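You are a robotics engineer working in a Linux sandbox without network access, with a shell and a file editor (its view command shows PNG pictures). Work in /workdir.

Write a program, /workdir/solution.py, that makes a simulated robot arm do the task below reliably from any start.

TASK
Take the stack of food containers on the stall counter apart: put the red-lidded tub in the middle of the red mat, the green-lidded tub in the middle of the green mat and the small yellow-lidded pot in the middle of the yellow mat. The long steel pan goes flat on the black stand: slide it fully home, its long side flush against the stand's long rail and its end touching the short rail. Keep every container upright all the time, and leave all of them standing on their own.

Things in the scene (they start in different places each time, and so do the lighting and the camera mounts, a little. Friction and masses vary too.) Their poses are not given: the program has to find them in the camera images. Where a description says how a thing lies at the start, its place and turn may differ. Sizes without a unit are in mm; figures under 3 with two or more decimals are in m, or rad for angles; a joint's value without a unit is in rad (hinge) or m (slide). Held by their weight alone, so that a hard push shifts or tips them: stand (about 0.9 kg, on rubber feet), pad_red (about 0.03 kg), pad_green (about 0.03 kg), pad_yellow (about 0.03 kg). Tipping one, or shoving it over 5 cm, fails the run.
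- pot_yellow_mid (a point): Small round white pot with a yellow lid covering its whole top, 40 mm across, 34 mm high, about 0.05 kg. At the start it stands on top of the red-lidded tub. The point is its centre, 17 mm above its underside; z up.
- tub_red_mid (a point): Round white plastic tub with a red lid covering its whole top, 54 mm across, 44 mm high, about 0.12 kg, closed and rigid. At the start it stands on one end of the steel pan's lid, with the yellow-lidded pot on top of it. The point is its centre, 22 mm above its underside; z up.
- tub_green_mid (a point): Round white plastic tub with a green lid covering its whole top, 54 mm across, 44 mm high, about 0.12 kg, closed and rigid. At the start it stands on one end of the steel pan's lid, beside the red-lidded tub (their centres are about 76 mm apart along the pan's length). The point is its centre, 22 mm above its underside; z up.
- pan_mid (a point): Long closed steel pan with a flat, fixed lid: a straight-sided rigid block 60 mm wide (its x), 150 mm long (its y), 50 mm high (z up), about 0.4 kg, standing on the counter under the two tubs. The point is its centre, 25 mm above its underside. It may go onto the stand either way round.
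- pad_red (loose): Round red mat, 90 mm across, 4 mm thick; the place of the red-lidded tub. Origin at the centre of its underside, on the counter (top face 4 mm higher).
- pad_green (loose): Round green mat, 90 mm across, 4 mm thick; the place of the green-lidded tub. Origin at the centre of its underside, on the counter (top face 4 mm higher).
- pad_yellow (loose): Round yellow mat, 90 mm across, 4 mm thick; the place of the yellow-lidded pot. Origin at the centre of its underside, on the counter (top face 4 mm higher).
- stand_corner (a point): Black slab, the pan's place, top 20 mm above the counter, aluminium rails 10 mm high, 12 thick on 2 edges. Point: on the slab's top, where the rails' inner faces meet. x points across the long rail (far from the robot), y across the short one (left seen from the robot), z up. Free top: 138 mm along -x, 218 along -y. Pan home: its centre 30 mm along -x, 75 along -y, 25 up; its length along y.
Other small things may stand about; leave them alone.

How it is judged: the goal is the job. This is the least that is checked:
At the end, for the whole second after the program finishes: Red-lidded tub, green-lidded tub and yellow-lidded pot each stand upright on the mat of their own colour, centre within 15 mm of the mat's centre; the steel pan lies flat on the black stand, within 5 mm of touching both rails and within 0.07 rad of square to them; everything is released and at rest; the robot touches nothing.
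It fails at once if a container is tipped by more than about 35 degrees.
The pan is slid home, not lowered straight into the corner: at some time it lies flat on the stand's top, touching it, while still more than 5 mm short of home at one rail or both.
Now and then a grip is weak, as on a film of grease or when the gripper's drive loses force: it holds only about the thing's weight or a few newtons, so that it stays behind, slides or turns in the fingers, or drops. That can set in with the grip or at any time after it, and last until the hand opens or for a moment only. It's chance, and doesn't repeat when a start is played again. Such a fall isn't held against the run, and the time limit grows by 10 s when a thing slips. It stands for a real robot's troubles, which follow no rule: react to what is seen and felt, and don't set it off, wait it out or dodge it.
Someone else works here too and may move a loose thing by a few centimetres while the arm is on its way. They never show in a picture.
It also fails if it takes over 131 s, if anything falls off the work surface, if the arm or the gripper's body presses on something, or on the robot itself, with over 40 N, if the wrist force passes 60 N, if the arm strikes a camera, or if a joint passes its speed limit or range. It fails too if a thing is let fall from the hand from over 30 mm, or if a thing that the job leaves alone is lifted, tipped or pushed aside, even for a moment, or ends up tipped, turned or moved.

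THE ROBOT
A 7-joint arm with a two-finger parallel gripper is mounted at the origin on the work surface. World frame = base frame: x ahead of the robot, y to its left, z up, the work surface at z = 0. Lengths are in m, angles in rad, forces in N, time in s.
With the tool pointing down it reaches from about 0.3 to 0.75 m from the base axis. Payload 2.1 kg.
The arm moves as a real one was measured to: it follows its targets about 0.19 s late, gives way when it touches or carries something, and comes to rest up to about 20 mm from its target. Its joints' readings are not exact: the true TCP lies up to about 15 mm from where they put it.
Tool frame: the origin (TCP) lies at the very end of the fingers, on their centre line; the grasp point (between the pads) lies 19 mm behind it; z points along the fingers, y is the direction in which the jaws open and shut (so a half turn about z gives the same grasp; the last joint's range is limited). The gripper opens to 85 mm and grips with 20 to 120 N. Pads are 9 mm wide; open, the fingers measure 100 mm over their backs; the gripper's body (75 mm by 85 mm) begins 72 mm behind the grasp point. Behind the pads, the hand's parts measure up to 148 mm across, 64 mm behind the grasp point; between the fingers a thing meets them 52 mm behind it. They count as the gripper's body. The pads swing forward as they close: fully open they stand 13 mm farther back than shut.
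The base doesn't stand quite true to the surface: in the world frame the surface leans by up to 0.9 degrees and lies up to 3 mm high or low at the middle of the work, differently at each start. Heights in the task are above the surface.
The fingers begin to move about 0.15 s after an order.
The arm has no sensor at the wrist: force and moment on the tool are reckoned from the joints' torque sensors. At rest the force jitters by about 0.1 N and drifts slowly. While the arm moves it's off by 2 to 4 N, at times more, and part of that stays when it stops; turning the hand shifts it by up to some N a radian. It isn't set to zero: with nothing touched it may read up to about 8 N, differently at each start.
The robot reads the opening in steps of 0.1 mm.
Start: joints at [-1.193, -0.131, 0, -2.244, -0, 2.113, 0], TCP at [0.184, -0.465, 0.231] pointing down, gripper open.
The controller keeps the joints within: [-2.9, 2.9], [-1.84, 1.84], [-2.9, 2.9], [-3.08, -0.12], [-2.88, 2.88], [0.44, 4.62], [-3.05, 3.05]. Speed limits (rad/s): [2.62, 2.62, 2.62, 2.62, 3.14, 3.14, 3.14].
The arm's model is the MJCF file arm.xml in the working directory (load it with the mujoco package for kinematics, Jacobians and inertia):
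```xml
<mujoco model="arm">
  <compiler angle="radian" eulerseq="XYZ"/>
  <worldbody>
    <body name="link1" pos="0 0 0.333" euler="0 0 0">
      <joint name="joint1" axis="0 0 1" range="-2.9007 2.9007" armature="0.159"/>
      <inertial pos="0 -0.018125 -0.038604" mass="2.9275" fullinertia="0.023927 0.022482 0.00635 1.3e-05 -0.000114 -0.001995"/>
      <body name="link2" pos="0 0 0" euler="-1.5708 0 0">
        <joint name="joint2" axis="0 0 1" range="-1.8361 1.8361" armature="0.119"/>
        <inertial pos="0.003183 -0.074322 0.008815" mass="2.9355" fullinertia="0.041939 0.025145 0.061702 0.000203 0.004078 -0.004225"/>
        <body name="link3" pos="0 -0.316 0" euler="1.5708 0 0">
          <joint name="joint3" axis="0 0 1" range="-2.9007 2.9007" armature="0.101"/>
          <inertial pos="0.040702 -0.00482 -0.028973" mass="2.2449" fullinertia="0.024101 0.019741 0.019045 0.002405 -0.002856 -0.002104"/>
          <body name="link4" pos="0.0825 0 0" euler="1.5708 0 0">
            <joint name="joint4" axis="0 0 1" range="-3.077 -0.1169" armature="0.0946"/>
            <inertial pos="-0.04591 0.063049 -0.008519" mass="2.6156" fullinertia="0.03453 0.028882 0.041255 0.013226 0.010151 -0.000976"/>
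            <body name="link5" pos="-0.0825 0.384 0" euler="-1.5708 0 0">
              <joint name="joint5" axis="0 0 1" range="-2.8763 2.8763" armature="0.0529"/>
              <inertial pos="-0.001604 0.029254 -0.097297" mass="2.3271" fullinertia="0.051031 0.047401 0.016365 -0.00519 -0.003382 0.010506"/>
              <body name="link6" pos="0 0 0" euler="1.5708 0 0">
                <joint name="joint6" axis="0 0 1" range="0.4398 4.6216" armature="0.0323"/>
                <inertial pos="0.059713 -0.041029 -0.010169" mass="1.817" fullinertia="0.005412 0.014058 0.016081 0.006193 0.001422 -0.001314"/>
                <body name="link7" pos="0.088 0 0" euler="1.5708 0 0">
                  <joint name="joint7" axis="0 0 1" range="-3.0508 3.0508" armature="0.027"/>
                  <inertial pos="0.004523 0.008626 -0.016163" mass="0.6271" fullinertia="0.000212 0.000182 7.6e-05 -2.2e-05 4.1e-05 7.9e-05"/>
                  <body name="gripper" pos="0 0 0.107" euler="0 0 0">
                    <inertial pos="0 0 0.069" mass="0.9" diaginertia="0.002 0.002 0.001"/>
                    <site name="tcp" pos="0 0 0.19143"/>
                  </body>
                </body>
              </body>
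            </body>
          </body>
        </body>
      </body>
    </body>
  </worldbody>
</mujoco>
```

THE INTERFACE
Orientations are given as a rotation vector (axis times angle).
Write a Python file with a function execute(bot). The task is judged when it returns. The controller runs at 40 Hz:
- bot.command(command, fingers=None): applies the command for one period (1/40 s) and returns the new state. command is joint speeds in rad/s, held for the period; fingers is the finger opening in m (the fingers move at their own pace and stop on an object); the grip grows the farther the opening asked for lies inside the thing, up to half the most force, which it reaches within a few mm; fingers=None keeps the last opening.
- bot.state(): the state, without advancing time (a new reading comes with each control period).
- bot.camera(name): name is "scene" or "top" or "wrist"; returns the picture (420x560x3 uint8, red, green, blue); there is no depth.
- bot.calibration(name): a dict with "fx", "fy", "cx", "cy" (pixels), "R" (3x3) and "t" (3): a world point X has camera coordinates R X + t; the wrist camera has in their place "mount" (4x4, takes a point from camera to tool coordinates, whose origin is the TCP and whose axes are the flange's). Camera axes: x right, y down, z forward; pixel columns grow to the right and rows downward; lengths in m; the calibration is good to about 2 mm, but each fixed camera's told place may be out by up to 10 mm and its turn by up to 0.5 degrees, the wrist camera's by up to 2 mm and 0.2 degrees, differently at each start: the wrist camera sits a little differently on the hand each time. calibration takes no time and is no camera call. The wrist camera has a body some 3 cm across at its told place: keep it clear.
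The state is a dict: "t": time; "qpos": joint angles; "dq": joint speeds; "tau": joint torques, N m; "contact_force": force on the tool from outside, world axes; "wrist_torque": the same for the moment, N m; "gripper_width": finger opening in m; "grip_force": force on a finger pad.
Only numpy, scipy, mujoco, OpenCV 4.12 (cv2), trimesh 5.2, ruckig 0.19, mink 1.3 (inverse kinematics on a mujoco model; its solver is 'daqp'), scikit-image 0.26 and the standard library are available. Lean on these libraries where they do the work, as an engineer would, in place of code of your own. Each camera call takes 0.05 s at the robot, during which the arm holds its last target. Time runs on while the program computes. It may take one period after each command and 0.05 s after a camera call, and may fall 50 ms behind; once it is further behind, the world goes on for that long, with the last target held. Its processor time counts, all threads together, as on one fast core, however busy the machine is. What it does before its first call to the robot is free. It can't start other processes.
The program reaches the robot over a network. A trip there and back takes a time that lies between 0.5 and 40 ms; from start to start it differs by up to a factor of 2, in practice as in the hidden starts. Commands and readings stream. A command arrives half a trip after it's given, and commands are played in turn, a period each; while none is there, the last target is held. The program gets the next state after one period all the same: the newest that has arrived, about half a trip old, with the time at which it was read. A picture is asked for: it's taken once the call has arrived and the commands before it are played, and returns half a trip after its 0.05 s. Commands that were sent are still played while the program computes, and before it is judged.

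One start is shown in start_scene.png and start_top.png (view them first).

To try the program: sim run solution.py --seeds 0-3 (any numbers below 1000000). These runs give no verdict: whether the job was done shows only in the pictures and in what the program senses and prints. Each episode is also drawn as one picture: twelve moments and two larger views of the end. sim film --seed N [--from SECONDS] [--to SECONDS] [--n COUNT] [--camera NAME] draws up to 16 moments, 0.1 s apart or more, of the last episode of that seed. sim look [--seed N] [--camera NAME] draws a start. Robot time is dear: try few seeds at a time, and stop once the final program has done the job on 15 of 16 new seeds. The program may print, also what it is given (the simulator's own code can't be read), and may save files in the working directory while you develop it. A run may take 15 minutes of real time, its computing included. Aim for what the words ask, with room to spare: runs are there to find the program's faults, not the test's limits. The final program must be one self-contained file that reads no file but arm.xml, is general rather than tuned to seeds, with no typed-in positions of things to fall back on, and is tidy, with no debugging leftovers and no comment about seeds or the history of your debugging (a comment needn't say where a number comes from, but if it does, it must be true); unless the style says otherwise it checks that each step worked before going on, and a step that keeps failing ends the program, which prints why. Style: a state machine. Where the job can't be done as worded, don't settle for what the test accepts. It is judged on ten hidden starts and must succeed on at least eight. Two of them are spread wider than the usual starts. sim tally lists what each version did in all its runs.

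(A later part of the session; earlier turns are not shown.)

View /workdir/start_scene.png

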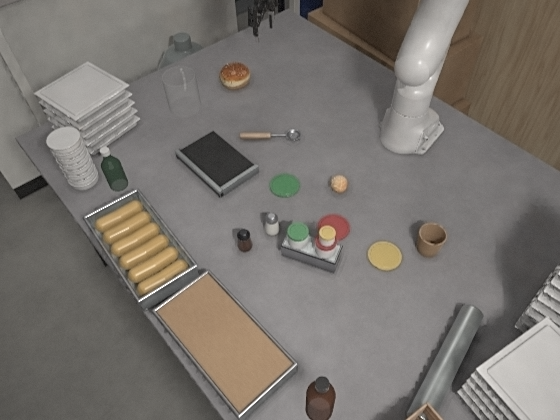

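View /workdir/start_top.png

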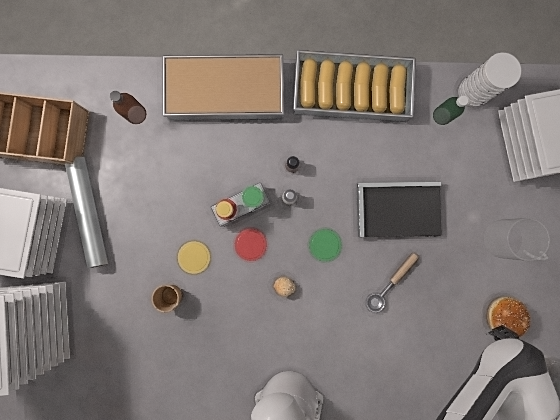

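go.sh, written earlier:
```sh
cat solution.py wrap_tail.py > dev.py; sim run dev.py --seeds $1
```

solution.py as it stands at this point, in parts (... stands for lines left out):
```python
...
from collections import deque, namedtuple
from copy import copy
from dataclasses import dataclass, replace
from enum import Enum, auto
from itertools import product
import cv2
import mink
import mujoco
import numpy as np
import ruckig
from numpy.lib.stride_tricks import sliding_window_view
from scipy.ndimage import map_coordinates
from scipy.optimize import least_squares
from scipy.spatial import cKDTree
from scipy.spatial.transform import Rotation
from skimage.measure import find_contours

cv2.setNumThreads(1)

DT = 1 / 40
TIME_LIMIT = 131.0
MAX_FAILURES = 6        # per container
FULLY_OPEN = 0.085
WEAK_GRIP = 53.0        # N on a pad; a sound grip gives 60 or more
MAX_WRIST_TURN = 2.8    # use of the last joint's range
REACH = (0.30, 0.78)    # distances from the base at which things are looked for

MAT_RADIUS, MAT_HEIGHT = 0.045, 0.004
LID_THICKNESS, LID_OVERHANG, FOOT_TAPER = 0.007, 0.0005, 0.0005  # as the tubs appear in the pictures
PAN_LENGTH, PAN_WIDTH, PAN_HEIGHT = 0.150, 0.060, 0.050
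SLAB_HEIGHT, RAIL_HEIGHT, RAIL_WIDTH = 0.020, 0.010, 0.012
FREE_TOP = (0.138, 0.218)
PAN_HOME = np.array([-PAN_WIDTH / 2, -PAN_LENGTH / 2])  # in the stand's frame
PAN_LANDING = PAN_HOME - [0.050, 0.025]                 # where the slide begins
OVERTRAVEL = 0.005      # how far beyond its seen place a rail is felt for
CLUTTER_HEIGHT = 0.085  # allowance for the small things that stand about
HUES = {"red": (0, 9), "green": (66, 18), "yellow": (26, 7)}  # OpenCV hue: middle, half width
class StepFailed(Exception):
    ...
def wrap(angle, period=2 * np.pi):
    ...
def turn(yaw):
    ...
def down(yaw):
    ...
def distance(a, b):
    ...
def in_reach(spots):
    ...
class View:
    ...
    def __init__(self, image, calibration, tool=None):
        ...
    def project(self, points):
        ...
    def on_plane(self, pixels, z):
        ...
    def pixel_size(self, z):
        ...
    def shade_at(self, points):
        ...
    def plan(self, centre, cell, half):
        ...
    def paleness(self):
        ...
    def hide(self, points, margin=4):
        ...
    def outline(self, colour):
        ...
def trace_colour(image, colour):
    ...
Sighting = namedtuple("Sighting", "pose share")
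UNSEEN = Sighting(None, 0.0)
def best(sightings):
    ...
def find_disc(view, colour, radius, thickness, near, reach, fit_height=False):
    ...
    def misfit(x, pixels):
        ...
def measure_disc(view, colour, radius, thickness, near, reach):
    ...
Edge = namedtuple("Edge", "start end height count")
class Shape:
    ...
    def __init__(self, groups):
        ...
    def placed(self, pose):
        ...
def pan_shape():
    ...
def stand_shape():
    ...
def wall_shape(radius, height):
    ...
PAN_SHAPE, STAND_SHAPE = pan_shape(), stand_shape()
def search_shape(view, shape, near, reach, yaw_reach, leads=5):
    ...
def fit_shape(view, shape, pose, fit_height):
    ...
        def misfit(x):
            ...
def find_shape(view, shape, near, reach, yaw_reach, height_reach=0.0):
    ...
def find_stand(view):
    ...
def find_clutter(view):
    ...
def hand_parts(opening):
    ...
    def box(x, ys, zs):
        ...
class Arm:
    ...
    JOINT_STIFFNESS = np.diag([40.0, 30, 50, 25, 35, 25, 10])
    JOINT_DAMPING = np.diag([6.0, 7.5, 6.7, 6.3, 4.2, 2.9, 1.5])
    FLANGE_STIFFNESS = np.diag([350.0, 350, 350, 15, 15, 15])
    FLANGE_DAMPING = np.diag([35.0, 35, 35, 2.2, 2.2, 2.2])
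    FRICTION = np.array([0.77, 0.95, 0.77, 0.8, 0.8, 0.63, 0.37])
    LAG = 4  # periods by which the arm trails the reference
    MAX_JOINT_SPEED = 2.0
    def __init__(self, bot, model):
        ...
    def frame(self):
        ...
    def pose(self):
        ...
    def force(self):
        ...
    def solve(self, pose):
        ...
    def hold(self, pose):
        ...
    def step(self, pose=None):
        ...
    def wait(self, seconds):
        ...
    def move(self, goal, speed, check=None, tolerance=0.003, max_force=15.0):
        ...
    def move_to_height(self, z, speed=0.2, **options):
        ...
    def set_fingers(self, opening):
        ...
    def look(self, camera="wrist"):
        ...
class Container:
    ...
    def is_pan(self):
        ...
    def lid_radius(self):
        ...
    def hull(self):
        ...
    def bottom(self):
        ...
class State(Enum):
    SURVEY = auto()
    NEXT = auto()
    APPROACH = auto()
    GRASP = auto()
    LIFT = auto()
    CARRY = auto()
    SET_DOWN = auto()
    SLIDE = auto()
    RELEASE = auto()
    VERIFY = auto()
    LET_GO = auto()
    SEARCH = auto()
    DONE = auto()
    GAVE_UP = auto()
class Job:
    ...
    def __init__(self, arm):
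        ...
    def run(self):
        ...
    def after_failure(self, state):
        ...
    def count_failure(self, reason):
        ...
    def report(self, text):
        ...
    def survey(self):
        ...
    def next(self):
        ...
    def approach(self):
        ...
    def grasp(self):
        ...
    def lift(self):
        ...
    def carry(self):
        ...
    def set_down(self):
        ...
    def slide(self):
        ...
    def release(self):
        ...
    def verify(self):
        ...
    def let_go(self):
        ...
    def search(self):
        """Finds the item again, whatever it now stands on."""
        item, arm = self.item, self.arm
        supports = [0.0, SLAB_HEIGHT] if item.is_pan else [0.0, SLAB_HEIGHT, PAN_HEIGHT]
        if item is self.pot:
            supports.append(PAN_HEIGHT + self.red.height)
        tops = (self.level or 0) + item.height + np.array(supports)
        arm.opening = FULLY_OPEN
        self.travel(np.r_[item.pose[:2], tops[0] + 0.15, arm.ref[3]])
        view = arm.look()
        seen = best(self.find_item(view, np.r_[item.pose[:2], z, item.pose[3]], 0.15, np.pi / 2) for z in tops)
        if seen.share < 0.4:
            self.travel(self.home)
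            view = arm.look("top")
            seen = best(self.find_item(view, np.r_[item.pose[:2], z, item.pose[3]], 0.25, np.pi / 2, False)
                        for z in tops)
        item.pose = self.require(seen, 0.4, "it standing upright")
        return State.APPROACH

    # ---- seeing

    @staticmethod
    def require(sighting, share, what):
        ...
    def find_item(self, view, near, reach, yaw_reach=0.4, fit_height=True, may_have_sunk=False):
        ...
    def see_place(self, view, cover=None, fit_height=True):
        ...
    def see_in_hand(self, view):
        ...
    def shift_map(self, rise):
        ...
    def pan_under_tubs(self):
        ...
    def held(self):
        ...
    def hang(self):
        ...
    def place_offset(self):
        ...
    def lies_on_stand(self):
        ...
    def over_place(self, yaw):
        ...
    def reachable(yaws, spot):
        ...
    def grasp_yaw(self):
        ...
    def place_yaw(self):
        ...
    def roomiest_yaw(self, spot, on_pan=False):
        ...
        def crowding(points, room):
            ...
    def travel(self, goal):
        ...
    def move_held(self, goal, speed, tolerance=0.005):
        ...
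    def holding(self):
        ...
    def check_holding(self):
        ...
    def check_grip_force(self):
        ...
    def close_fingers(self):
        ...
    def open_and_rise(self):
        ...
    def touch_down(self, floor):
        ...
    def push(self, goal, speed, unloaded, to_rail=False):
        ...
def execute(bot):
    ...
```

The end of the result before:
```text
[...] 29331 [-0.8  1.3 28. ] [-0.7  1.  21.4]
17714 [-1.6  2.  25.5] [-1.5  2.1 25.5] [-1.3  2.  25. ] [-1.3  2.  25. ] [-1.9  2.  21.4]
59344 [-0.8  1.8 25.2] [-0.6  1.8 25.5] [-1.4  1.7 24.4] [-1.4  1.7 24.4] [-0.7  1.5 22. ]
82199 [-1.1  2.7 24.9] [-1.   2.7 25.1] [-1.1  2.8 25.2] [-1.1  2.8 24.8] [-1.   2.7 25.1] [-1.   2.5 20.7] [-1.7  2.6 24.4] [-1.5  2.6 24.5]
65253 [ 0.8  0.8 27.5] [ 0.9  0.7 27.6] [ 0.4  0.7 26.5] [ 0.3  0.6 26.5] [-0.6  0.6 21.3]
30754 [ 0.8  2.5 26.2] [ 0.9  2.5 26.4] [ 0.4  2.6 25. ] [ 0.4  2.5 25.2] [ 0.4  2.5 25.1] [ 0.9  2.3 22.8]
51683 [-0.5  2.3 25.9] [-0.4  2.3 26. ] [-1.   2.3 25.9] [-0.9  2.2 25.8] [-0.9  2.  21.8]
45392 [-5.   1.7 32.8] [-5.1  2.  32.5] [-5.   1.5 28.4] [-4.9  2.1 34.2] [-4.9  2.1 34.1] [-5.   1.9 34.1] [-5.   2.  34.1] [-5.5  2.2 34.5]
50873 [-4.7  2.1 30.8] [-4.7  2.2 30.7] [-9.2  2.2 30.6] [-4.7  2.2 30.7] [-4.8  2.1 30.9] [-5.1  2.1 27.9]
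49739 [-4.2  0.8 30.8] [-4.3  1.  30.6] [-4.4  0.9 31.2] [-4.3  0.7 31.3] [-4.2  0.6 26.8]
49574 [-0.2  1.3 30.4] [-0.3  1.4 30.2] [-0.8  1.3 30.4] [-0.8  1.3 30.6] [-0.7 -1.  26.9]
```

```bash
cd /workdir; python show.py 55536 i 69 78.5
```

View /workdir/m.png

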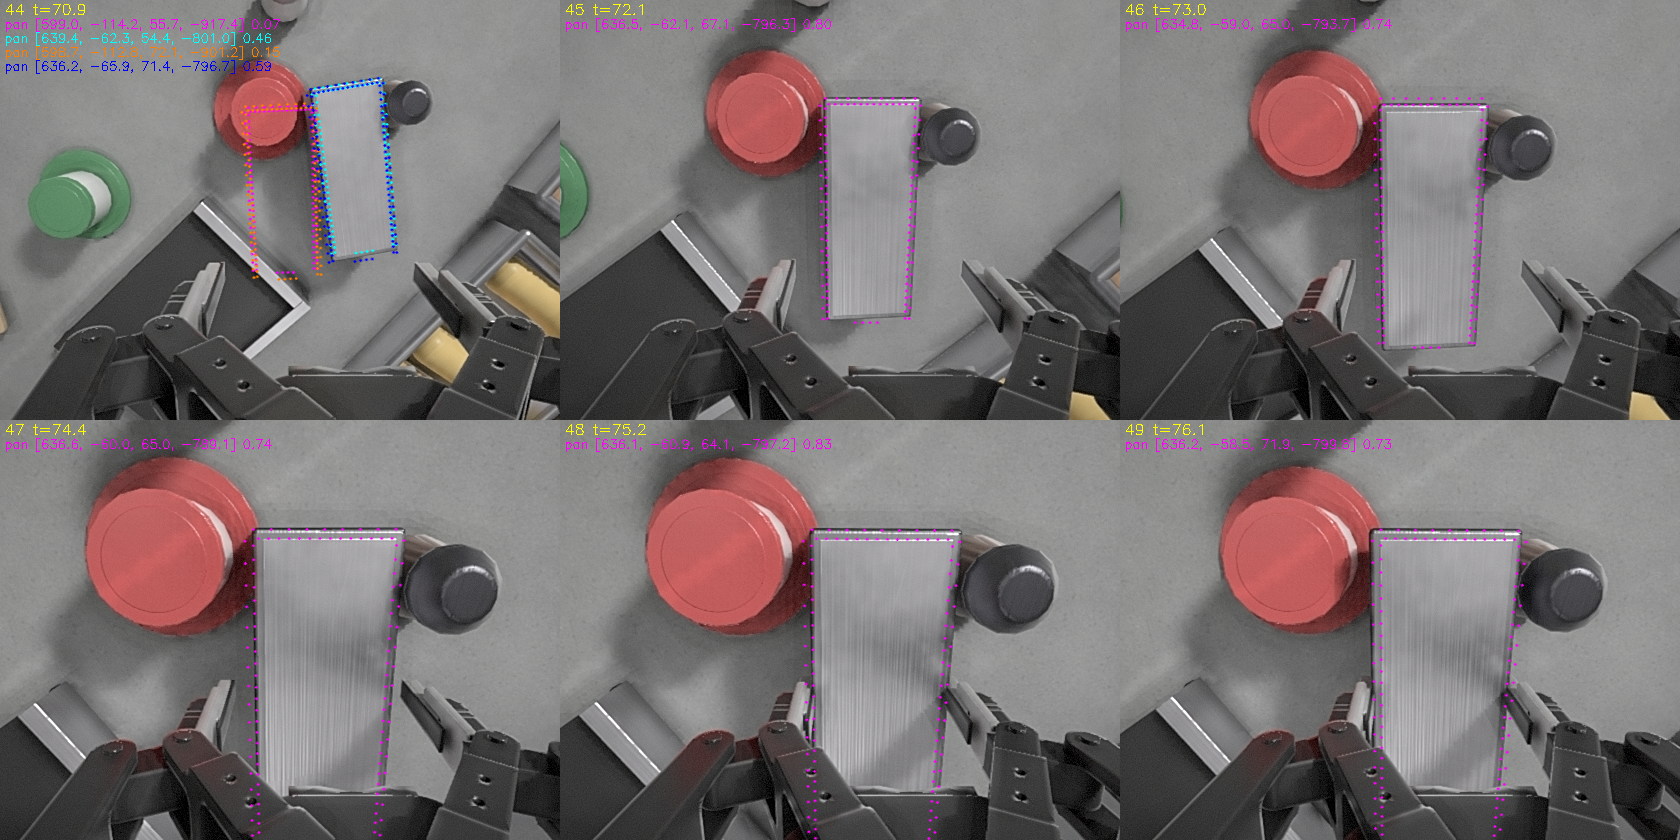

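```bash
cd /workdir; python - <<'E'
s=open('solution.py').read()
def rep(a,b):
    global s
    assert s.count(a)==1,a
    s=s.replace(a,b)
rep('''        item.pose = self.require(seen, 0.4, "it standing upright")
''','''        item.pose = self.require(seen, 0.4, "it standing upright")
        if item.is_pan:  # where it lies tells its height better than its size does
            local = (item.pose[:2] - item.place[:2]) @ turn(item.place[3])
            on_stand = np.all((local < RAIL_WIDTH) & (-local < FREE_TOP))
            item.pose[2] = item.height + (item.place[2] if on_stand else self.level)
''')
open('solution.py','w').write(s)
E
sed -n '/^class Job/,$p' solution.py; awk 'length>110' solution.py
```

```text
class Job:
    """The state machine. Each state is the method of its name and returns the next state."""

    def __init__(self, arm):
        self.arm = arm
        self.home = arm.ref.copy()
        self.pot = Container("yellow pot", "yellow", 0.040, 0.034, 0.024)
        self.red = Container("red tub", "red", 0.054, 0.044, 0.032)
        self.green = Container("green tub", "green", 0.054, 0.044, 0.032)
        self.pan = Container("pan", "", PAN_WIDTH, PAN_HEIGHT, 0.028)
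        self.tubs = [self.pot, self.red, self.green]
        # Every container is moved, then the tubs are looked at once more.
        self.agenda = deque([(item, State.APPROACH) for item in self.tubs + [self.pan]]
                            + [(item, State.VERIFY) for item in self.tubs])
        self.item = self.pot
        self.level = None      # height of the counter where it was last measured
        self.clutter = None
        self.in_hand = None    # the item's pose relative to the hand's
        self.last_failure = ""

    def run(self):
        state = State.SURVEY
        while state not in (State.DONE, State.GAVE_UP):
            try:
                state = getattr(self, state.name.lower())()
            except StepFailed as reason:
                self.count_failure(f"{state.name} failed: {reason}")
                state = self.after_failure(state)
        if state is State.DONE:
            print("Done: every container stands in its place.")
        else:
            print(f"Gave up on the {self.item.name} after {self.item.failures} failures. {self.last_failure}.")

    def after_failure(self, state):
        if state not in (State.SURVEY, State.LET_GO):
            return State.LET_GO
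        return state if self.item.failures < MAX_FAILURES else State.GAVE_UP

    def count_failure(self, reason):
        self.item.failures += 1
        self.last_failure = reason
        self.report(reason)

    def report(self, text):
        print(f"{self.arm.state['t']:5.1f} s  {self.item.name}: {text}")

    # ---- states

    def survey(self):
        """Maps the containers, their places and the clutter from above."""
        view = self.arm.look("top")
        middle = np.array([np.mean(REACH), 0.0])
        for item in self.tubs:
            mat = find_disc(view, item.colour, MAT_RADIUS, MAT_HEIGHT, np.r_[middle, MAT_HEIGHT], 0.45)
            item.place = self.require(mat, 0.5, f"the {item.colour} mat")
        tub_top = PAN_HEIGHT + self.red.height
        lid = find_disc(view, "green", self.green.lid_radius, LID_THICKNESS, np.r_[middle, tub_top], 0.45)
        self.green.pose = self.require(lid, 0.35, "the green lid")
        near = np.r_[self.green.pose[:2], tub_top + self.pot.height]
        lid = find_disc(view, "yellow", self.pot.lid_radius, LID_THICKNESS, near, 0.10)
        self.pot.pose = self.require(lid, 0.35, "the yellow lid")
        self.red.pose = self.pot.pose - [0, 0, self.pot.height, 0]
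        self.pan.pose = self.pan_under_tubs()
        self.pan.place = self.require(find_stand(view), 0.45, "the stand")
        points = find_clutter(view)
        local = (points - self.pan.pose[:2]) @ turn(self.pan.pose[3])
        keep = np.any(np.abs(local) > [PAN_LENGTH / 2 + 0.012, PAN_WIDTH / 2 + 0.012], axis=1)
        for item in self.tubs:
            keep &= np.linalg.norm(points - item.place[:2], axis=1) > MAT_RADIUS + 0.015
        self.clutter = points[keep]
        return State.NEXT

    def next(self):
        while self.agenda and self.agenda[0][1] is State.VERIFY and self.arm.state["t"] > TIME_LIMIT - 12:
            self.agenda.popleft()
        if not self.agenda:
            return State.DONE
        self.item, state = self.agenda.popleft()
        return state

    def approach(self):
        """Hovers over the item until a look from straight above confirms where it is."""
        item, arm = self.item, self.arm
        arm.opening = min(item.width + (0.016 if item.is_pan else 0.028), FULLY_OPEN)
        self.travel(np.r_[item.pose[:2], item.pose[2] + (0.04 if self.level is None else 0.03), self.grasp_yaw()])
        for _ in range(5):
            mapped = item.pose
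            item.pose = self.require(self.find_item(arm.look(), item.pose, 0.06), 0.4, "it")
            if self.level is None:
                self.shift_map(item.pose[2] - mapped[2])
            yaw = self.grasp_yaw() if item.is_pan or distance(item.pose, arm.ref) > 0.025 else arm.ref[3]
            hover = np.r_[item.pose[:2], item.pose[2] + 0.03, yaw]
            if np.all(np.abs(hover - arm.ref) < [0.004, 0.004, 0.006, 0.04]):
                return State.GRASP
            arm.move(hover, 0.15)
        raise StepFailed("its measured pose does not settle")

    def grasp(self):
        item, arm = self.item, self.arm
        yaw = self.grasp_yaw() if item.is_pan else arm.ref[3]
        arm.move(np.r_[item.pose[:2], item.pose[2] - item.grip_depth, yaw], 0.08,
                 tolerance=0.0015, max_force=7.0)
        seen = self.find_item(arm.look(), item.pose, 0.04, fit_height=False)
        if distance(self.require(seen, 0.3, "it between the fingers"), item.pose) > 0.006:
            item.pose = seen.pose
            raise StepFailed("it has been moved")
        if item.is_pan and self.lies_on_stand():
            return State.SLIDE
        if item is self.green and item.failures == 0:
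            self.pan.pose[2] = item.bottom
        self.close_fingers()
        return State.LIFT

    def lift(self):
        """Lifts the item a little and checks that it has come along in a sound grip."""
        arm = self.arm
        before = self.see_in_hand(arm.look())
        self.move_held(arm.ref + [0, 0, 0.015, 0], 0.1)
        if np.linalg.norm(self.see_in_hand(arm.look()) - before) > 0.004:
            raise StepFailed("it slips in the fingers")
        self.check_grip_force()
        return State.CARRY

    def carry(self):
        """Takes the item over the clutter to above its place."""
        item, arm = self.item, self.arm
        others = [other.pose[2] for other in self.tubs if other is not item]
        height = max([self.level + CLUTTER_HEIGHT] + others) + 0.015 + self.hang()
        if height > arm.ref[2] + 0.003:
            self.move_held(np.r_[arm.ref[:2], height, arm.ref[3]], 0.08)
        self.check_grip_force()  # the last moment at which it can simply be put back
        yaw = self.place_yaw()
        self.move_held(np.r_[self.over_place(yaw), arm.ref[2], yaw], 0.25)
        return State.SET_DOWN

    def set_down(self):
        """Aims from high up and again from close by, then lowers the item until it stands."""
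        item, arm = self.item, self.arm
        for close_by in (False, True):
            for _ in range(4):
                view = arm.look()
                self.see_in_hand(view)
                self.see_place(view, self.held(), fit_height=not close_by)
                yaw = arm.ref[3]
                if item.is_pan or not close_by and distance(self.over_place(yaw), arm.ref) > 0.03:
                    yaw = self.place_yaw()
                spot = self.over_place(yaw)
                if distance(spot, arm.ref) < (0.004 if close_by else 0.02):
                    break
                self.move_held(np.r_[spot, arm.ref[2], yaw], 0.15)
            else:
                raise StepFailed("its place does not keep still")
            if not close_by:
                self.move_held(np.r_[spot, item.place[2] + self.hang() + 0.015, yaw], 0.1, tolerance=0.002)
        self.touch_down(item.place[2])
        item.pose = self.held().pose
        item.pose[2] = item.place[2] + item.height
        if not item.is_pan:
            return State.RELEASE
        arm.set_fingers(item.width + 0.012)  # lets the pan settle flat before it is slid
        return State.SLIDE

    def slide(self):
        """Slides the pan over the slab to the long rail, then along it to the short one."""
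        pan, arm = self.pan, self.arm
        if abs(arm.pose()[2] + pan.grip_depth - pan.pose[2]) > 0.005:
            arm.move_to_height(pan.pose[2] - pan.grip_depth, 0.05, max_force=7.0)
        unloaded = arm.force()
        self.close_fingers()
        view = arm.look()
        self.see_in_hand(view)
        self.see_place(view, self.held(), fit_height=False)
        across, along = turn(pan.place[3]).T
        yaw = arm.ref[3] + wrap(pan.place[3] + np.pi / 2 - arm.ref[3], np.pi)
        home = pan.place[:2] + turn(pan.place[3]) @ PAN_HOME - turn(yaw) @ self.in_hand[:2]
        arm.hold(np.r_[arm.ref[:2], arm.pose()[2], arm.ref[3]])
        self.push(np.r_[home - 0.008 * across - 0.010 * along, yaw], 0.035, unloaded)
        for direction in (across, along):
            beyond = arm.ref[:2] + ((home - arm.ref[:2]) @ direction + OVERTRAVEL) * direction
            self.push(np.r_[beyond, yaw], 0.010, unloaded, to_rail=True)
        pan.pose = self.held().pose
        return State.RELEASE

    def release(self):
        self.open_and_rise()
        return State.VERIFY

    def verify(self):
        """Looks at the released item and its place; fetches it again if it is off."""
        item, arm = self.item, self.arm
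        if item.is_pan:  # from here the pan hides little of the long rail
            spot = item.pose[:2] + turn(item.place[3]) @ [0.025, 0.0]
            self.travel(np.r_[spot, item.pose[2] + 0.035, arm.ref[3]])
        elif distance(item.pose, arm.ref) > 0.02:
            self.travel(np.r_[item.pose[:2], item.pose[2] + 0.03, self.grasp_yaw()])
        view = arm.look()
        if not item.is_pan:
            self.see_place(view)
        near = np.r_[item.pose[:2], item.place[2] + item.height, item.pose[3]]
        item.pose = self.require(self.find_item(view, near, 0.04, fit_height=False), 0.4, "it")
        if item.is_pan:
            self.see_place(view, item, fit_height=False)
        offset, skew = self.place_offset()
        where = "({:.1f}, {:.1f}) mm from its place".format(*1000 * offset)
        if item.is_pan:
            where += f", {skew:.3f} rad from square"
            placed = np.all((offset > -0.003) & (offset < 0.004)) and abs(skew) < 0.025
        else:
            placed = np.linalg.norm(offset) < 0.007
        if placed:
            self.report(f"stands {where}")
            return State.NEXT
        self.count_failure(f"VERIFY failed: it is {where}")
        return State.APPROACH if item.failures < MAX_FAILURES else State.GAVE_UP

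    def let_go(self):
        """After a failed step: stands the item down if it is still held, and backs off."""
        item, arm = self.item, self.arm
        then = State.SEARCH
        if arm.opening < item.width:
            arm.wait(0.1)
            if self.holding():
                at_start = distance(item.pose, arm.ref) < 0.02
                floor = item.bottom if at_start else item.place[2]
                if arm.ref[2] - self.hang() > floor + 0.04:
                    arm.move_to_height(floor + self.hang() + 0.03, 0.05, max_force=5.0)
                self.touch_down(floor)
                item.pose[2] = floor + item.height
                then = State.APPROACH
            item.pose = np.r_[arm.ref[:2], item.pose[2], arm.ref[3]]
        self.open_and_rise()
        return then if item.failures < MAX_FAILURES else State.GAVE_UP

    def search(self):
        """Finds the item again, whatever it now stands on."""
        item, arm = self.item, self.arm
        supports = [0.0, SLAB_HEIGHT] if item.is_pan else [0.0, SLAB_HEIGHT, PAN_HEIGHT]
        if item is self.pot:
            supports.append(PAN_HEIGHT + self.red.height)
        tops = (self.level or 0) + item.height + np.array(supports)
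        arm.opening = FULLY_OPEN
        self.travel(np.r_[item.pose[:2], tops[0] + 0.15, arm.ref[3]])
        view = arm.look()
        seen = best(self.find_item(view, np.r_[item.pose[:2], z, item.pose[3]], 0.15, np.pi / 2) for z in tops)
        if seen.share < 0.4:
            self.travel(self.home)
            view = arm.look("top")
            seen = best(self.find_item(view, np.r_[item.pose[:2], z, item.pose[3]], 0.25, np.pi / 2, False)
                        for z in tops)
        item.pose = self.require(seen, 0.4, "it standing upright")
        if item.is_pan:  # where it lies tells its height better than its size does
            local = (item.pose[:2] - item.place[:2]) @ turn(item.place[3])
            on_stand = np.all((local < RAIL_WIDTH) & (-local < FREE_TOP))
            item.pose[2] = item.height + (item.place[2] if on_stand else self.level)
        return State.APPROACH

    # ---- seeing

    @staticmethod
    def require(sighting, share, what):
        if sighting.share < share:
            raise StepFailed(f"cannot see {what}")
        return sighting.pose

    def find_item(self, view, near, reach, yaw_reach=0.4, fit_height=True, may_have_sunk=False):
        """Finds the item near a pose. The pan's double rim makes its apparent size ambiguous,
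        so a height other than the expected one is believed only if it fits clearly better."""
        item, hand_yaw = self.item, self.arm.ref[3]
        if item.is_pan:
            near = np.r_[near[:3], hand_yaw + wrap(near[3] - hand_yaw, np.pi)]
            seen = find_shape(view, PAN_SHAPE, near, 0.005, 0.03, 0.003 * fit_height)
            if seen.share >= (0.85 if may_have_sunk else 0.6):
                return seen
            if may_have_sunk:
                wide = find_shape(view, PAN_SHAPE, near - [0, 0, 0.009, 0], reach, yaw_reach, 0.015)
            else:
                wide = find_shape(view, PAN_SHAPE, near, reach, yaw_reach, 0.003 * fit_height)
            return wide if wide.share > seen.share + 0.1 else seen
        find = measure_disc if fit_height else find_disc
        seen = find(view, item.colour, item.lid_radius, LID_THICKNESS, near, reach)
        on_mat = item.place[2] + item.height
        if seen.share < 0.6 and distance(near, item.place) < MAT_RADIUS + reach and abs(near[2] - on_mat) < 0.012:
            # Over its own mat the lid has no outline, but the wall below it has.
            towards = view.origin - near[:3]
            facing = np.r_[near[:2], on_mat, np.arctan2(towards[1], towards[0])]
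            wall = find_shape(view.paleness(), wall_shape(item.width / 2, item.height), facing, min(reach, 0.05), 0)
            if wall.share >= 0.55:
                return Sighting(np.r_[wall.pose[:3], 0.0], 0.6)
        return seen

    def see_place(self, view, cover=None, fit_height=True):
        """Measures the item's mat or stand, part of which the given container may cover."""
        item = self.item
        if cover:
            view.hide(cover.hull())
        if item.is_pan:
            # After the look from high up the stand usually needs only a small correction.
            seen = UNSEEN if fit_height else find_shape(view, STAND_SHAPE, item.place, 0.006, 0.03)
            if seen.share < 0.5:
                seen = best([seen, find_shape(view, STAND_SHAPE, item.place, 0.06, 0.3, 0.015 * fit_height)])
            item.place = self.require(seen, 0.35, "the stand")
            self.level = item.place[2] - SLAB_HEIGHT
        else:
            find = measure_disc if fit_height else find_disc
            seen = find(view, item.colour, MAT_RADIUS, MAT_HEIGHT, item.place, 0.07)
            item.place = self.require(seen, 0.25, "its mat")
            self.level = item.place[2] - MAT_HEIGHT

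    def see_in_hand(self, view):
        """Measures how the item sits in the fingers."""
        hand = self.arm.pose()
        sighting = self.find_item(view, self.held().pose, 0.015, 0.1, may_have_sunk=True)
        seen = self.require(sighting, 0.35, "it in the fingers")
        self.in_hand = np.r_[(seen - hand)[:2] @ turn(hand[3]), seen[2] - hand[2], 0.0]
        return self.in_hand

    def shift_map(self, rise):
        """Brings the surveyed heights to what the first close look has shown."""
        self.level = rise
        for item in self.tubs + [self.pan]:
            item.place[2] += rise
            if item is not self.item:
                item.pose[2] += rise

    # ---- geometry

    def pan_under_tubs(self):
        along = self.red.pose[:2] - self.green.pose[:2]
        return np.r_[self.green.pose[:2] + along / 2, PAN_HEIGHT, np.arctan2(along[1], along[0])]

    def held(self):
        """The item as it now hangs in the hand."""
        hand = self.arm.pose()
        return replace(self.item, pose=hand + np.r_[turn(hand[3]) @ self.in_hand[:2], self.in_hand[2:]])

    def hang(self):
        """How far the held item's underside is below the TCP."""
        return self.item.height - self.in_hand[2]

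    def place_offset(self):
        """The item's offset from its final place, in that place's frame, and its skew."""
        item = self.item
        offset = (item.pose[:2] - item.place[:2]) @ turn(item.place[3])
        if item.is_pan:
            return offset - PAN_HOME, wrap(item.pose[3] - item.place[3] - np.pi / 2, np.pi)
        return offset, 0.0

    def lies_on_stand(self):
        offset, skew = self.place_offset()
        return np.all((offset < 0.004) & (offset > -0.07)) and abs(skew) < 0.3 \
            and abs(self.pan.bottom - self.pan.place[2]) < 0.007

    def over_place(self, yaw):
        """Where the TCP must be for the held item to be over the spot it is set down on."""
        item = self.item
        spot = item.place[:2] + (turn(item.place[3]) @ PAN_LANDING if item.is_pan else 0)
        return spot - turn(yaw) @ self.in_hand[:2]

    @staticmethod
    def reachable(yaws, spot):
        return yaws[np.abs(yaws - np.arctan2(spot[1], spot[0])) < MAX_WRIST_TURN]

    def grasp_yaw(self):
        item = self.item
        if not item.is_pan:
            return self.roomiest_yaw(item.pose, on_pan=item.bottom - self.pan.bottom > 0.035)
        yaws = self.reachable(item.pose[3] + np.pi * np.arange(-3, 4), item.pose)
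        aim = self.arm.ref[3] if distance(self.arm.ref, item.pose) < 0.04 else self.place_yaw()
        return yaws[np.abs(yaws - aim).argmin()]

    def place_yaw(self):
        """For the pan, the turn that has the camera over the end that meets the short rail."""
        item = self.item
        return item.place[3] - np.pi / 2 if item.is_pan else self.roomiest_yaw(item.place)

    def roomiest_yaw(self, spot, on_pan=False):
        """The turn of the hand that keeps its wide sides clear of the things around a spot."""
        yaws = self.reachable(self.arm.ref[3] + np.radians(np.arange(-180, 181, 10)), spot)
        jaws = np.c_[-np.sin(yaws), np.cos(yaws)]
        sides = spot[:2] + jaws[:, None] * np.array([-0.07, -0.055, -0.04, 0.04, 0.055, 0.07])[:, None]

        def crowding(points, room):
            return np.maximum(room - cKDTree(points).query(sides)[0].min(axis=1), 0)

        others = [other.pose[:2] for other in self.tubs if distance(other.pose, spot) > 0.03
                  and other is not self.item]
        cost = 0.004 * np.abs(yaws - self.arm.ref[3]) + 3 * crowding(others, 0.07)
        if not on_pan:
            cost += crowding(self.clutter, 0.04) + 2 * crowding(PAN_SHAPE.placed(self.pan.pose)[0][:, :2], 0.035)
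        return yaws[cost.argmin()]

    # ---- moving and feeling

    def travel(self, goal):
        """Takes the empty hand to a pose, passing over everything on the way."""
        arm = self.arm
        safe = max([(self.level or 0) + CLUTTER_HEIGHT] + [item.pose[2] for item in self.tubs]) + 0.035
        if distance(goal, arm.ref) > 0.03 or abs(goal[3] - arm.ref[3]) > 0.3:
            if arm.ref[2] < safe - 0.005:
                arm.move_to_height(safe, tolerance=0.01)
            arm.move(np.r_[goal[:2], max(goal[2], safe), goal[3]], 0.35, tolerance=0.006)
            if goal[2] > safe - 0.025:
                return
        arm.move(goal, 0.2, tolerance=0.006)

    def move_held(self, goal, speed, tolerance=0.005):
        """Moves with the item in hand; more gently if the grip has gone weak."""
        if self.arm.state["grip_force"] < WEAK_GRIP:
            speed /= 2
        self.arm.move(goal, speed, check=self.check_holding, tolerance=tolerance)

    def holding(self):
        return abs(self.arm.state["gripper_width"] - self.item.width) < 0.005

    def check_holding(self):
        if not self.holding():
            raise StepFailed("it is not in the fingers")

    def check_grip_force(self):
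        if self.arm.state["grip_force"] < WEAK_GRIP:
            raise StepFailed("the grip is weak")

    def close_fingers(self):
        self.in_hand = np.array([0.0, 0.0, self.item.grip_depth, 0.0])
        self.arm.set_fingers(self.item.width - 0.012)
        self.check_holding()
        self.check_grip_force()

    def open_and_rise(self):
        arm = self.arm
        arm.set_fingers(max(self.item.width + 0.018, arm.opening))
        arm.move_to_height(max(arm.ref[2], self.item.pose[2] + 0.03), 0.12, tolerance=0.005)
        arm.opening = FULLY_OPEN

    def touch_down(self, floor):
        """Lowers the item until it meets resistance, or until it must be standing on the floor."""
        arm = self.arm
        free = arm.force()[2]
        while arm.force()[2] - free < 3.0 and arm.ref[2] - self.hang() > floor - 0.015:
            arm.step(arm.ref - [0, 0, 0.02 * DT, 0])
        arm.hold(np.r_[arm.ref[:2], arm.pose()[2], arm.ref[3]])

    def push(self, goal, speed, unloaded, to_rail=False):
        """Slides the pan towards (x, y, yaw), pressing it lightly on the slab. The stand gives
        way to a few newtons, so near a rail a small rise in the drag ends the push."""
        arm = self.arm
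        start = arm.ref[[0, 1, 3]]
        heading = (goal - start)[:2] / (distance(goal, start) + 1e-9)
        steps = int(max(distance(goal, start) / speed, abs(goal[2] - start[2]) / 0.2) / DT) + 1
        drags = []
        for x, y, yaw in np.linspace(start, goal, steps + 1)[1:]:
            load, hand = arm.force() - unloaded, arm.pose()
            drags.append(-load[:2] @ heading)
            near_rail = (goal[:2] - hand[:2]) @ heading < OVERTRAVEL + 0.002
            if to_rail and drags[-1] - np.median(drags) > (1.8 if near_rail else 5.0):
                arm.hold(arm.ref - np.r_[(arm.ref - hand)[:2] @ heading * heading, 0, 0])
                break
            rise = np.clip(0.002 * (load[2] - 1.0), -0.005, 0.005) * DT
            arm.step(np.array([x, y, arm.ref[2] + rise, yaw]))
            self.check_holding()
        arm.wait(0.2)


def execute(bot):
    model = mujoco.MjModel.from_xml_path("arm.xml")
    Job(Arm(bot, model)).run()
        across, along = (np.c_[v, np.zeros(len(v))][:, None] * size for v in (normals, normals @ turn(np.pi / 2)))
    return Sighting(pose, min(np.sum(seen & group) / max(np.sum(visible & group), 8) for group in shape.groups))
            print(f"Gave up on the {self.item.name} after {self.item.failures} failures. {self.last_failure}.")
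        self.travel(np.r_[item.pose[:2], item.pose[2] + (0.04 if self.level is None else 0.03), self.grasp_yaw()])
        seen = best(self.find_item(view, np.r_[item.pose[:2], z, item.pose[3]], 0.15, np.pi / 2) for z in tops)
        if seen.share < 0.6 and distance(near, item.place) < MAT_RADIUS + reach and abs(near[2] - on_mat) < 0.012:
            wall = find_shape(view.paleness(), wall_shape(item.width / 2, item.height), facing, min(reach, 0.05), 0)
            cost += crowding(self.clutter, 0.04) + 2 * crowding(PAN_SHAPE.placed(self.pan.pose)[0][:, :2], 0.035)
```

```bash
cd /workdir; python - <<'E'
s=open('solution.py').read()
def rep(a,b):
    global s
    assert s.count(a)==1,a
    s=s.replace(a,b)
def block(a,b,new):
    global s
    i=s.index(a);j=s.index(b,i);s=s[:i]+new+s[j:]
rep("TIME_LIMIT = 131.0\n","TIME_LIMIT = 131.0\nCORRECTION_TIME = 16.0  # what it takes to pick up and place a container again\n")
rep("FULLY_OPEN = 0.085\n","FULLY_OPEN = 0.085\nHOVER = 0.035           # height of the TCP over a thing that is looked at\n")
rep("TIME_LIMIT - 12:","TIME_LIMIT - 12:")
block("    def next(self):","        if not self.agenda:",'''    def next(self):
        while self.agenda and self.agenda[0][1] is State.VERIFY and not self.time_to_correct():
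            self.agenda.popleft()
''')
rep("    def report(self, text):",'''    def time_to_correct(self):
        return self.arm.state["t"] < TIME_LIMIT - CORRECTION_TIME

    def report(self, text):''')
rep("        return State.APPROACH if item.failures < MAX_FAILURES else State.GAVE_UP",'''        if not self.time_to_correct():
            self.last_failure += ", and there is no time left"
            return State.GAVE_UP
        return State.APPROACH if item.failures < MAX_FAILURES else State.GAVE_UP''')
rep("item.pose[2] + (0.04 if self.level is None else 0.03),","item.pose[2] + HOVER,")
rep("hover = np.r_[item.pose[:2], item.pose[2] + 0.03, yaw]","hover = np.r_[item.pose[:2], item.pose[2] + HOVER, yaw]")
rep("item.pose[2] + 0.035, arm.ref[3]","item.pose[2] + HOVER, arm.ref[3]")
rep("item.pose[2] + 0.03, self.grasp_yaw()","item.pose[2] + HOVER, self.grasp_yaw()")
rep("self.item.pose[2] + 0.03), 0.12","self.item.pose[2] + HOVER), 0.12")
rep("for item in self.tubs]) + 0.035","for item in self.tubs]) + HOVER")
rep('''            print(f"Gave up on the {self.item.name} after {self.item.failures} failures. {self.last_failure}.")''','''            print(f"Gave up on the {self.item.name} at failure {self.item.failures}. {self.last_failure}.")''')
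block("        for close_by in (False, True):","        self.touch_down(item.place[2])",'''        spot, yaw = self.aim(0.02, from_high_up=True)
        self.move_held(np.r_[spot, item.place[2] + self.hang() + 0.015, yaw], 0.1, tolerance=0.002)
        self.aim(0.004, from_high_up=False)
''')
rep("    def move_held(self",'''    def aim(self, tolerance, from_high_up):
        """Moves level until a look shows the held item over its place; returns the TCP's spot and yaw."""
        arm = self.arm
        for _ in range(4):
            view = arm.look()
            if from_high_up:
                self.see_in_hand(view)
            self.see_place(view, self.held(), fit_height=from_high_up)
            yaw = arm.ref[3]
            if self.item.is_pan or (from_high_up and distance(self.over_place(yaw), arm.ref) > 0.025):
                yaw = self.place_yaw()
            spot = self.over_place(yaw)
            if distance(spot, arm.ref) < tolerance:
                return spot, yaw
            self.move_held(np.r_[spot, arm.ref[2], yaw], 0.15, tolerance=0.002)
        raise StepFailed("the measured pose of its place does not settle")

    def move_held(self''')
rep('''        if self.arm.state["grip_force"] < WEAK_GRIP:
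            raise''','''        """If several new grips have not helped, the look at the lifted item decides alone."""
        if self.arm.state["grip_force"] < WEAK_GRIP and self.item.failures < MAX_FAILURES - 2:
            raise''')
rep('''        across, along = (np.c_[v, np.zeros(len(v))][:, None] * size for v in (normals, normals @ turn(np.pi / 2)))
''','''        across = size * np.c_[normals, np.zeros(len(normals))][:, None]
        along = np.cross(across, [0, 0, 1])
''')
rep('''    return Sighting(pose, min(np.sum(seen & group) / max(np.sum(visible & group), 8) for group in shape.groups))''','''    shares = [np.sum(seen & group) / max(np.sum(visible & group), 8) for group in shape.groups]
    return Sighting(pose, min(shares))''')
block("        view = arm.look()\n        seen = best(self.find_item(view, np.r_[item.pose[:2], z","        item.pose = self.require(seen, 0.4, \"it standing",'''        guesses = [np.r_[item.pose[:2], z, item.pose[3]] for z in tops]
        view = arm.look()
        seen = best(self.find_item(view, guess, 0.15, np.pi / 2) for guess in guesses)
        if seen.share < 0.4:
            self.travel(self.home)
            view = arm.look("top")
            seen = best(self.find_item(view, guess, 0.25, np.pi / 2, fit_height=False) for guess in guesses)
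''')
block("    def find_item(self","    def see_place",'''    def find_item(self, view, near, reach, yaw_reach=0.4, fit_height=True, may_have_sunk=False):
        """Finds the top of the current item within reach of a pose."""
        if self.item.is_pan:
            return self.find_pan(view, near, reach, yaw_reach, 0.003 * fit_height, may_have_sunk)
        return self.find_tub(view, near, reach, fit_height)

    def find_pan(self, view, near, reach, yaw_reach, height_reach, may_have_sunk):
        """The pan's double rim makes its apparent size and place ambiguous, so a pose far from
        the expected one is believed only if it fits clearly better."""
        hand_yaw = self.arm.ref[3]
        near = np.r_[near[:3], hand_yaw + wrap(near[3] - hand_yaw, np.pi)]
        seen = find_shape(view, PAN_SHAPE, near, 0.005, 0.03, height_reach)
        if seen.share >= (0.85 if may_have_sunk else 0.6):
            return seen
        if may_have_sunk:
            near, height_reach = near - [0, 0, 0.009, 0], 0.015
        wide = find_shape(view, PAN_SHAPE, near, reach, yaw_reach, height_reach)
        return wide if wide.share > seen.share + 0.1 else seen

    def find_tub(self, view, near, reach, fit_height):
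        """Finds a tub by its lid or, over its own mat, where the lid has no outline, by its wall."""
        item = self.item
        find = measure_disc if fit_height else find_disc
        seen = find(view, item.colour, item.lid_radius, LID_THICKNESS, near, reach)
        top = item.place[2] + item.height
        on_mat = distance(near, item.place) < MAT_RADIUS + reach and abs(near[2] - top) < 0.012
        if seen.share >= 0.6 or not on_mat:
            return seen
        towards = view.origin - near[:3]
        facing = np.r_[near[:2], top, np.arctan2(towards[1], towards[0])]
        shape = wall_shape(item.width / 2, item.height)
        wall = find_shape(view.paleness(), shape, facing, min(reach, 0.05), 0.0)
        return Sighting(np.r_[wall.pose[:3], 0.0], 0.6) if wall.share >= 0.55 else seen

''')
rep('''            cost += crowding(self.clutter, 0.04) + 2 * crowding(PAN_SHAPE.placed(self.pan.pose)[0][:, :2], 0.035)''','''            pan_rim = PAN_SHAPE.placed(self.pan.pose)[0][:, :2]
            cost += crowding(self.clutter, 0.04) + 2 * crowding(pan_rim, 0.035)''')
rep("item.failures == 0:\n","item.failures == 0:  # it still stands on the pan\n")
open('solution.py','w').write(s)
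E
awk 'length>110' solution.py
(cat solution.py wrap_tail.py inject.py; echo "WHO=['pan'];WHEN='lift'; TRIG=lambda j: j.arm.pose()[2]-j.item.pose[2]+j.item.grip_depth>0.009") > devi.py; sim run devi.py --seeds 117; sh go.sh 118,121,123
```

```text
seed 117: ran (84.58 s, 3.08 s of it while the program computed)
  peaks (forces smoothed over 0.04 s; joint_speed as a share of its limit): {'wrist_N': 9.5, 'joint_speed': 0.5}; upsets: ['pad_red was moved 29 mm at 7.6 s']
  printed:
     12.6 s  yellow pot: stands (1.2, -2.1) mm from its place
     29.1 s  red tub: stands (1.9, -2.3) mm from its place
     42.5 s  green tub: stands (-0.7, -2.8) mm from its place
    INJECT pan 50.0
     50.3 s  pan: LIFT failed: it slips in the fingers
     72.6 s  pan: stands (-1.7, 0.6) mm from its place, 0.004 rad from square
     75.7 s  yellow pot: stands (1.0, -2.3) mm from its place
     79.5 s  red tub: stands (1.9, -2.2) mm from its place
     83.2 s  green tub: stands (-0.8, -2.6) mm from its place
    Done: every container stands in its place.
    log 72727
seed 117 drawn, picture: /workdir/pics/film_27_117.png
1 run
seed 118: ran (77.15 s, 1.48 s of it while the program computed)
  peaks (forces smoothed over 0.04 s; joint_speed as a share of its limit): {'wrist_N': 9.37, 'joint_speed': 0.5}; upsets: ['pad_red was moved 15 mm at 2.5 s']
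  printed:
     14.8 s  yellow pot: stands (-0.0, -3.6) mm from its place
     29.0 s  red tub: stands (3.2, -2.2) mm from its place
     42.8 s  green tub: stands (0.7, -2.3) mm from its place
     65.9 s  pan: stands (-0.3, 0.5) mm from its place, -0.000 rad from square
     69.0 s  yellow pot: stands (-0.3, -3.6) mm from its place
     72.6 s  red tub: stands (3.2, -1.9) mm from its place
     75.7 s  green tub: stands (0.7, -1.7) mm from its place
    Done: every container stands in its place.
    log 60261
seed 121: ran (74.85 s, 1.59 s of it while the program computed)
  peaks (forces smoothed over 0.04 s; joint_speed as a share of its limit): {'wrist_N': 7.65, 'joint_speed': 0.63}; upsets: ['pad_red was moved 15 mm at 8.1 s']
  printed:
     12.8 s  yellow pot: stands (0.6, -2.2) mm from its place
     28.2 s  red tub: stands (2.9, -2.1) mm from its place
     42.0 s  green tub: stands (0.5, -3.4) mm from its place
     64.2 s  pan: stands (-1.7, 0.7) mm from its place, 0.001 rad from square
     67.2 s  yellow pot: stands (0.5, -2.2) mm from its place
     70.2 s  red tub: stands (2.7, -2.0) mm from its place
     73.4 s  green tub: stands (0.3, -2.8) mm from its place
    Done: every container stands in its place.
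    log 91049
seed 123: ran (74.05 s, 1.57 s of it while the program computed)
  peaks (forces smoothed over 0.04 s; joint_speed as a share of its limit): {'wrist_N': 10.67, 'joint_speed': 0.54}; upsets: ['pad_red was moved 18 mm at 1.1 s']
  printed:
     13.0 s  yellow pot: stands (1.5, -2.7) mm from its place
     27.4 s  red tub: stands (-0.3, -2.7) mm from its place
     40.2 s  green tub: stands (0.5, -2.3) mm from its place
     62.8 s  pan: stands (-1.1, 0.7) mm from its place, 0.010 rad from square
     66.0 s  yellow pot: stands (1.6, -2.5) mm from its place
     69.4 s  red tub: stands (-0.1, -2.6) mm from its place
     72.6 s  green tub: stands (0.4, -2.3) mm from its place
    Done: every container stands in its place.
    log 93858
seed 118 drawn, picture: /workdir/pics/film_30_118.png
seed 121 drawn, picture: /workdir/pics/film_30_121.png
seed 123 drawn, picture: /workdir/pics/film_30_123.png
3 run
```

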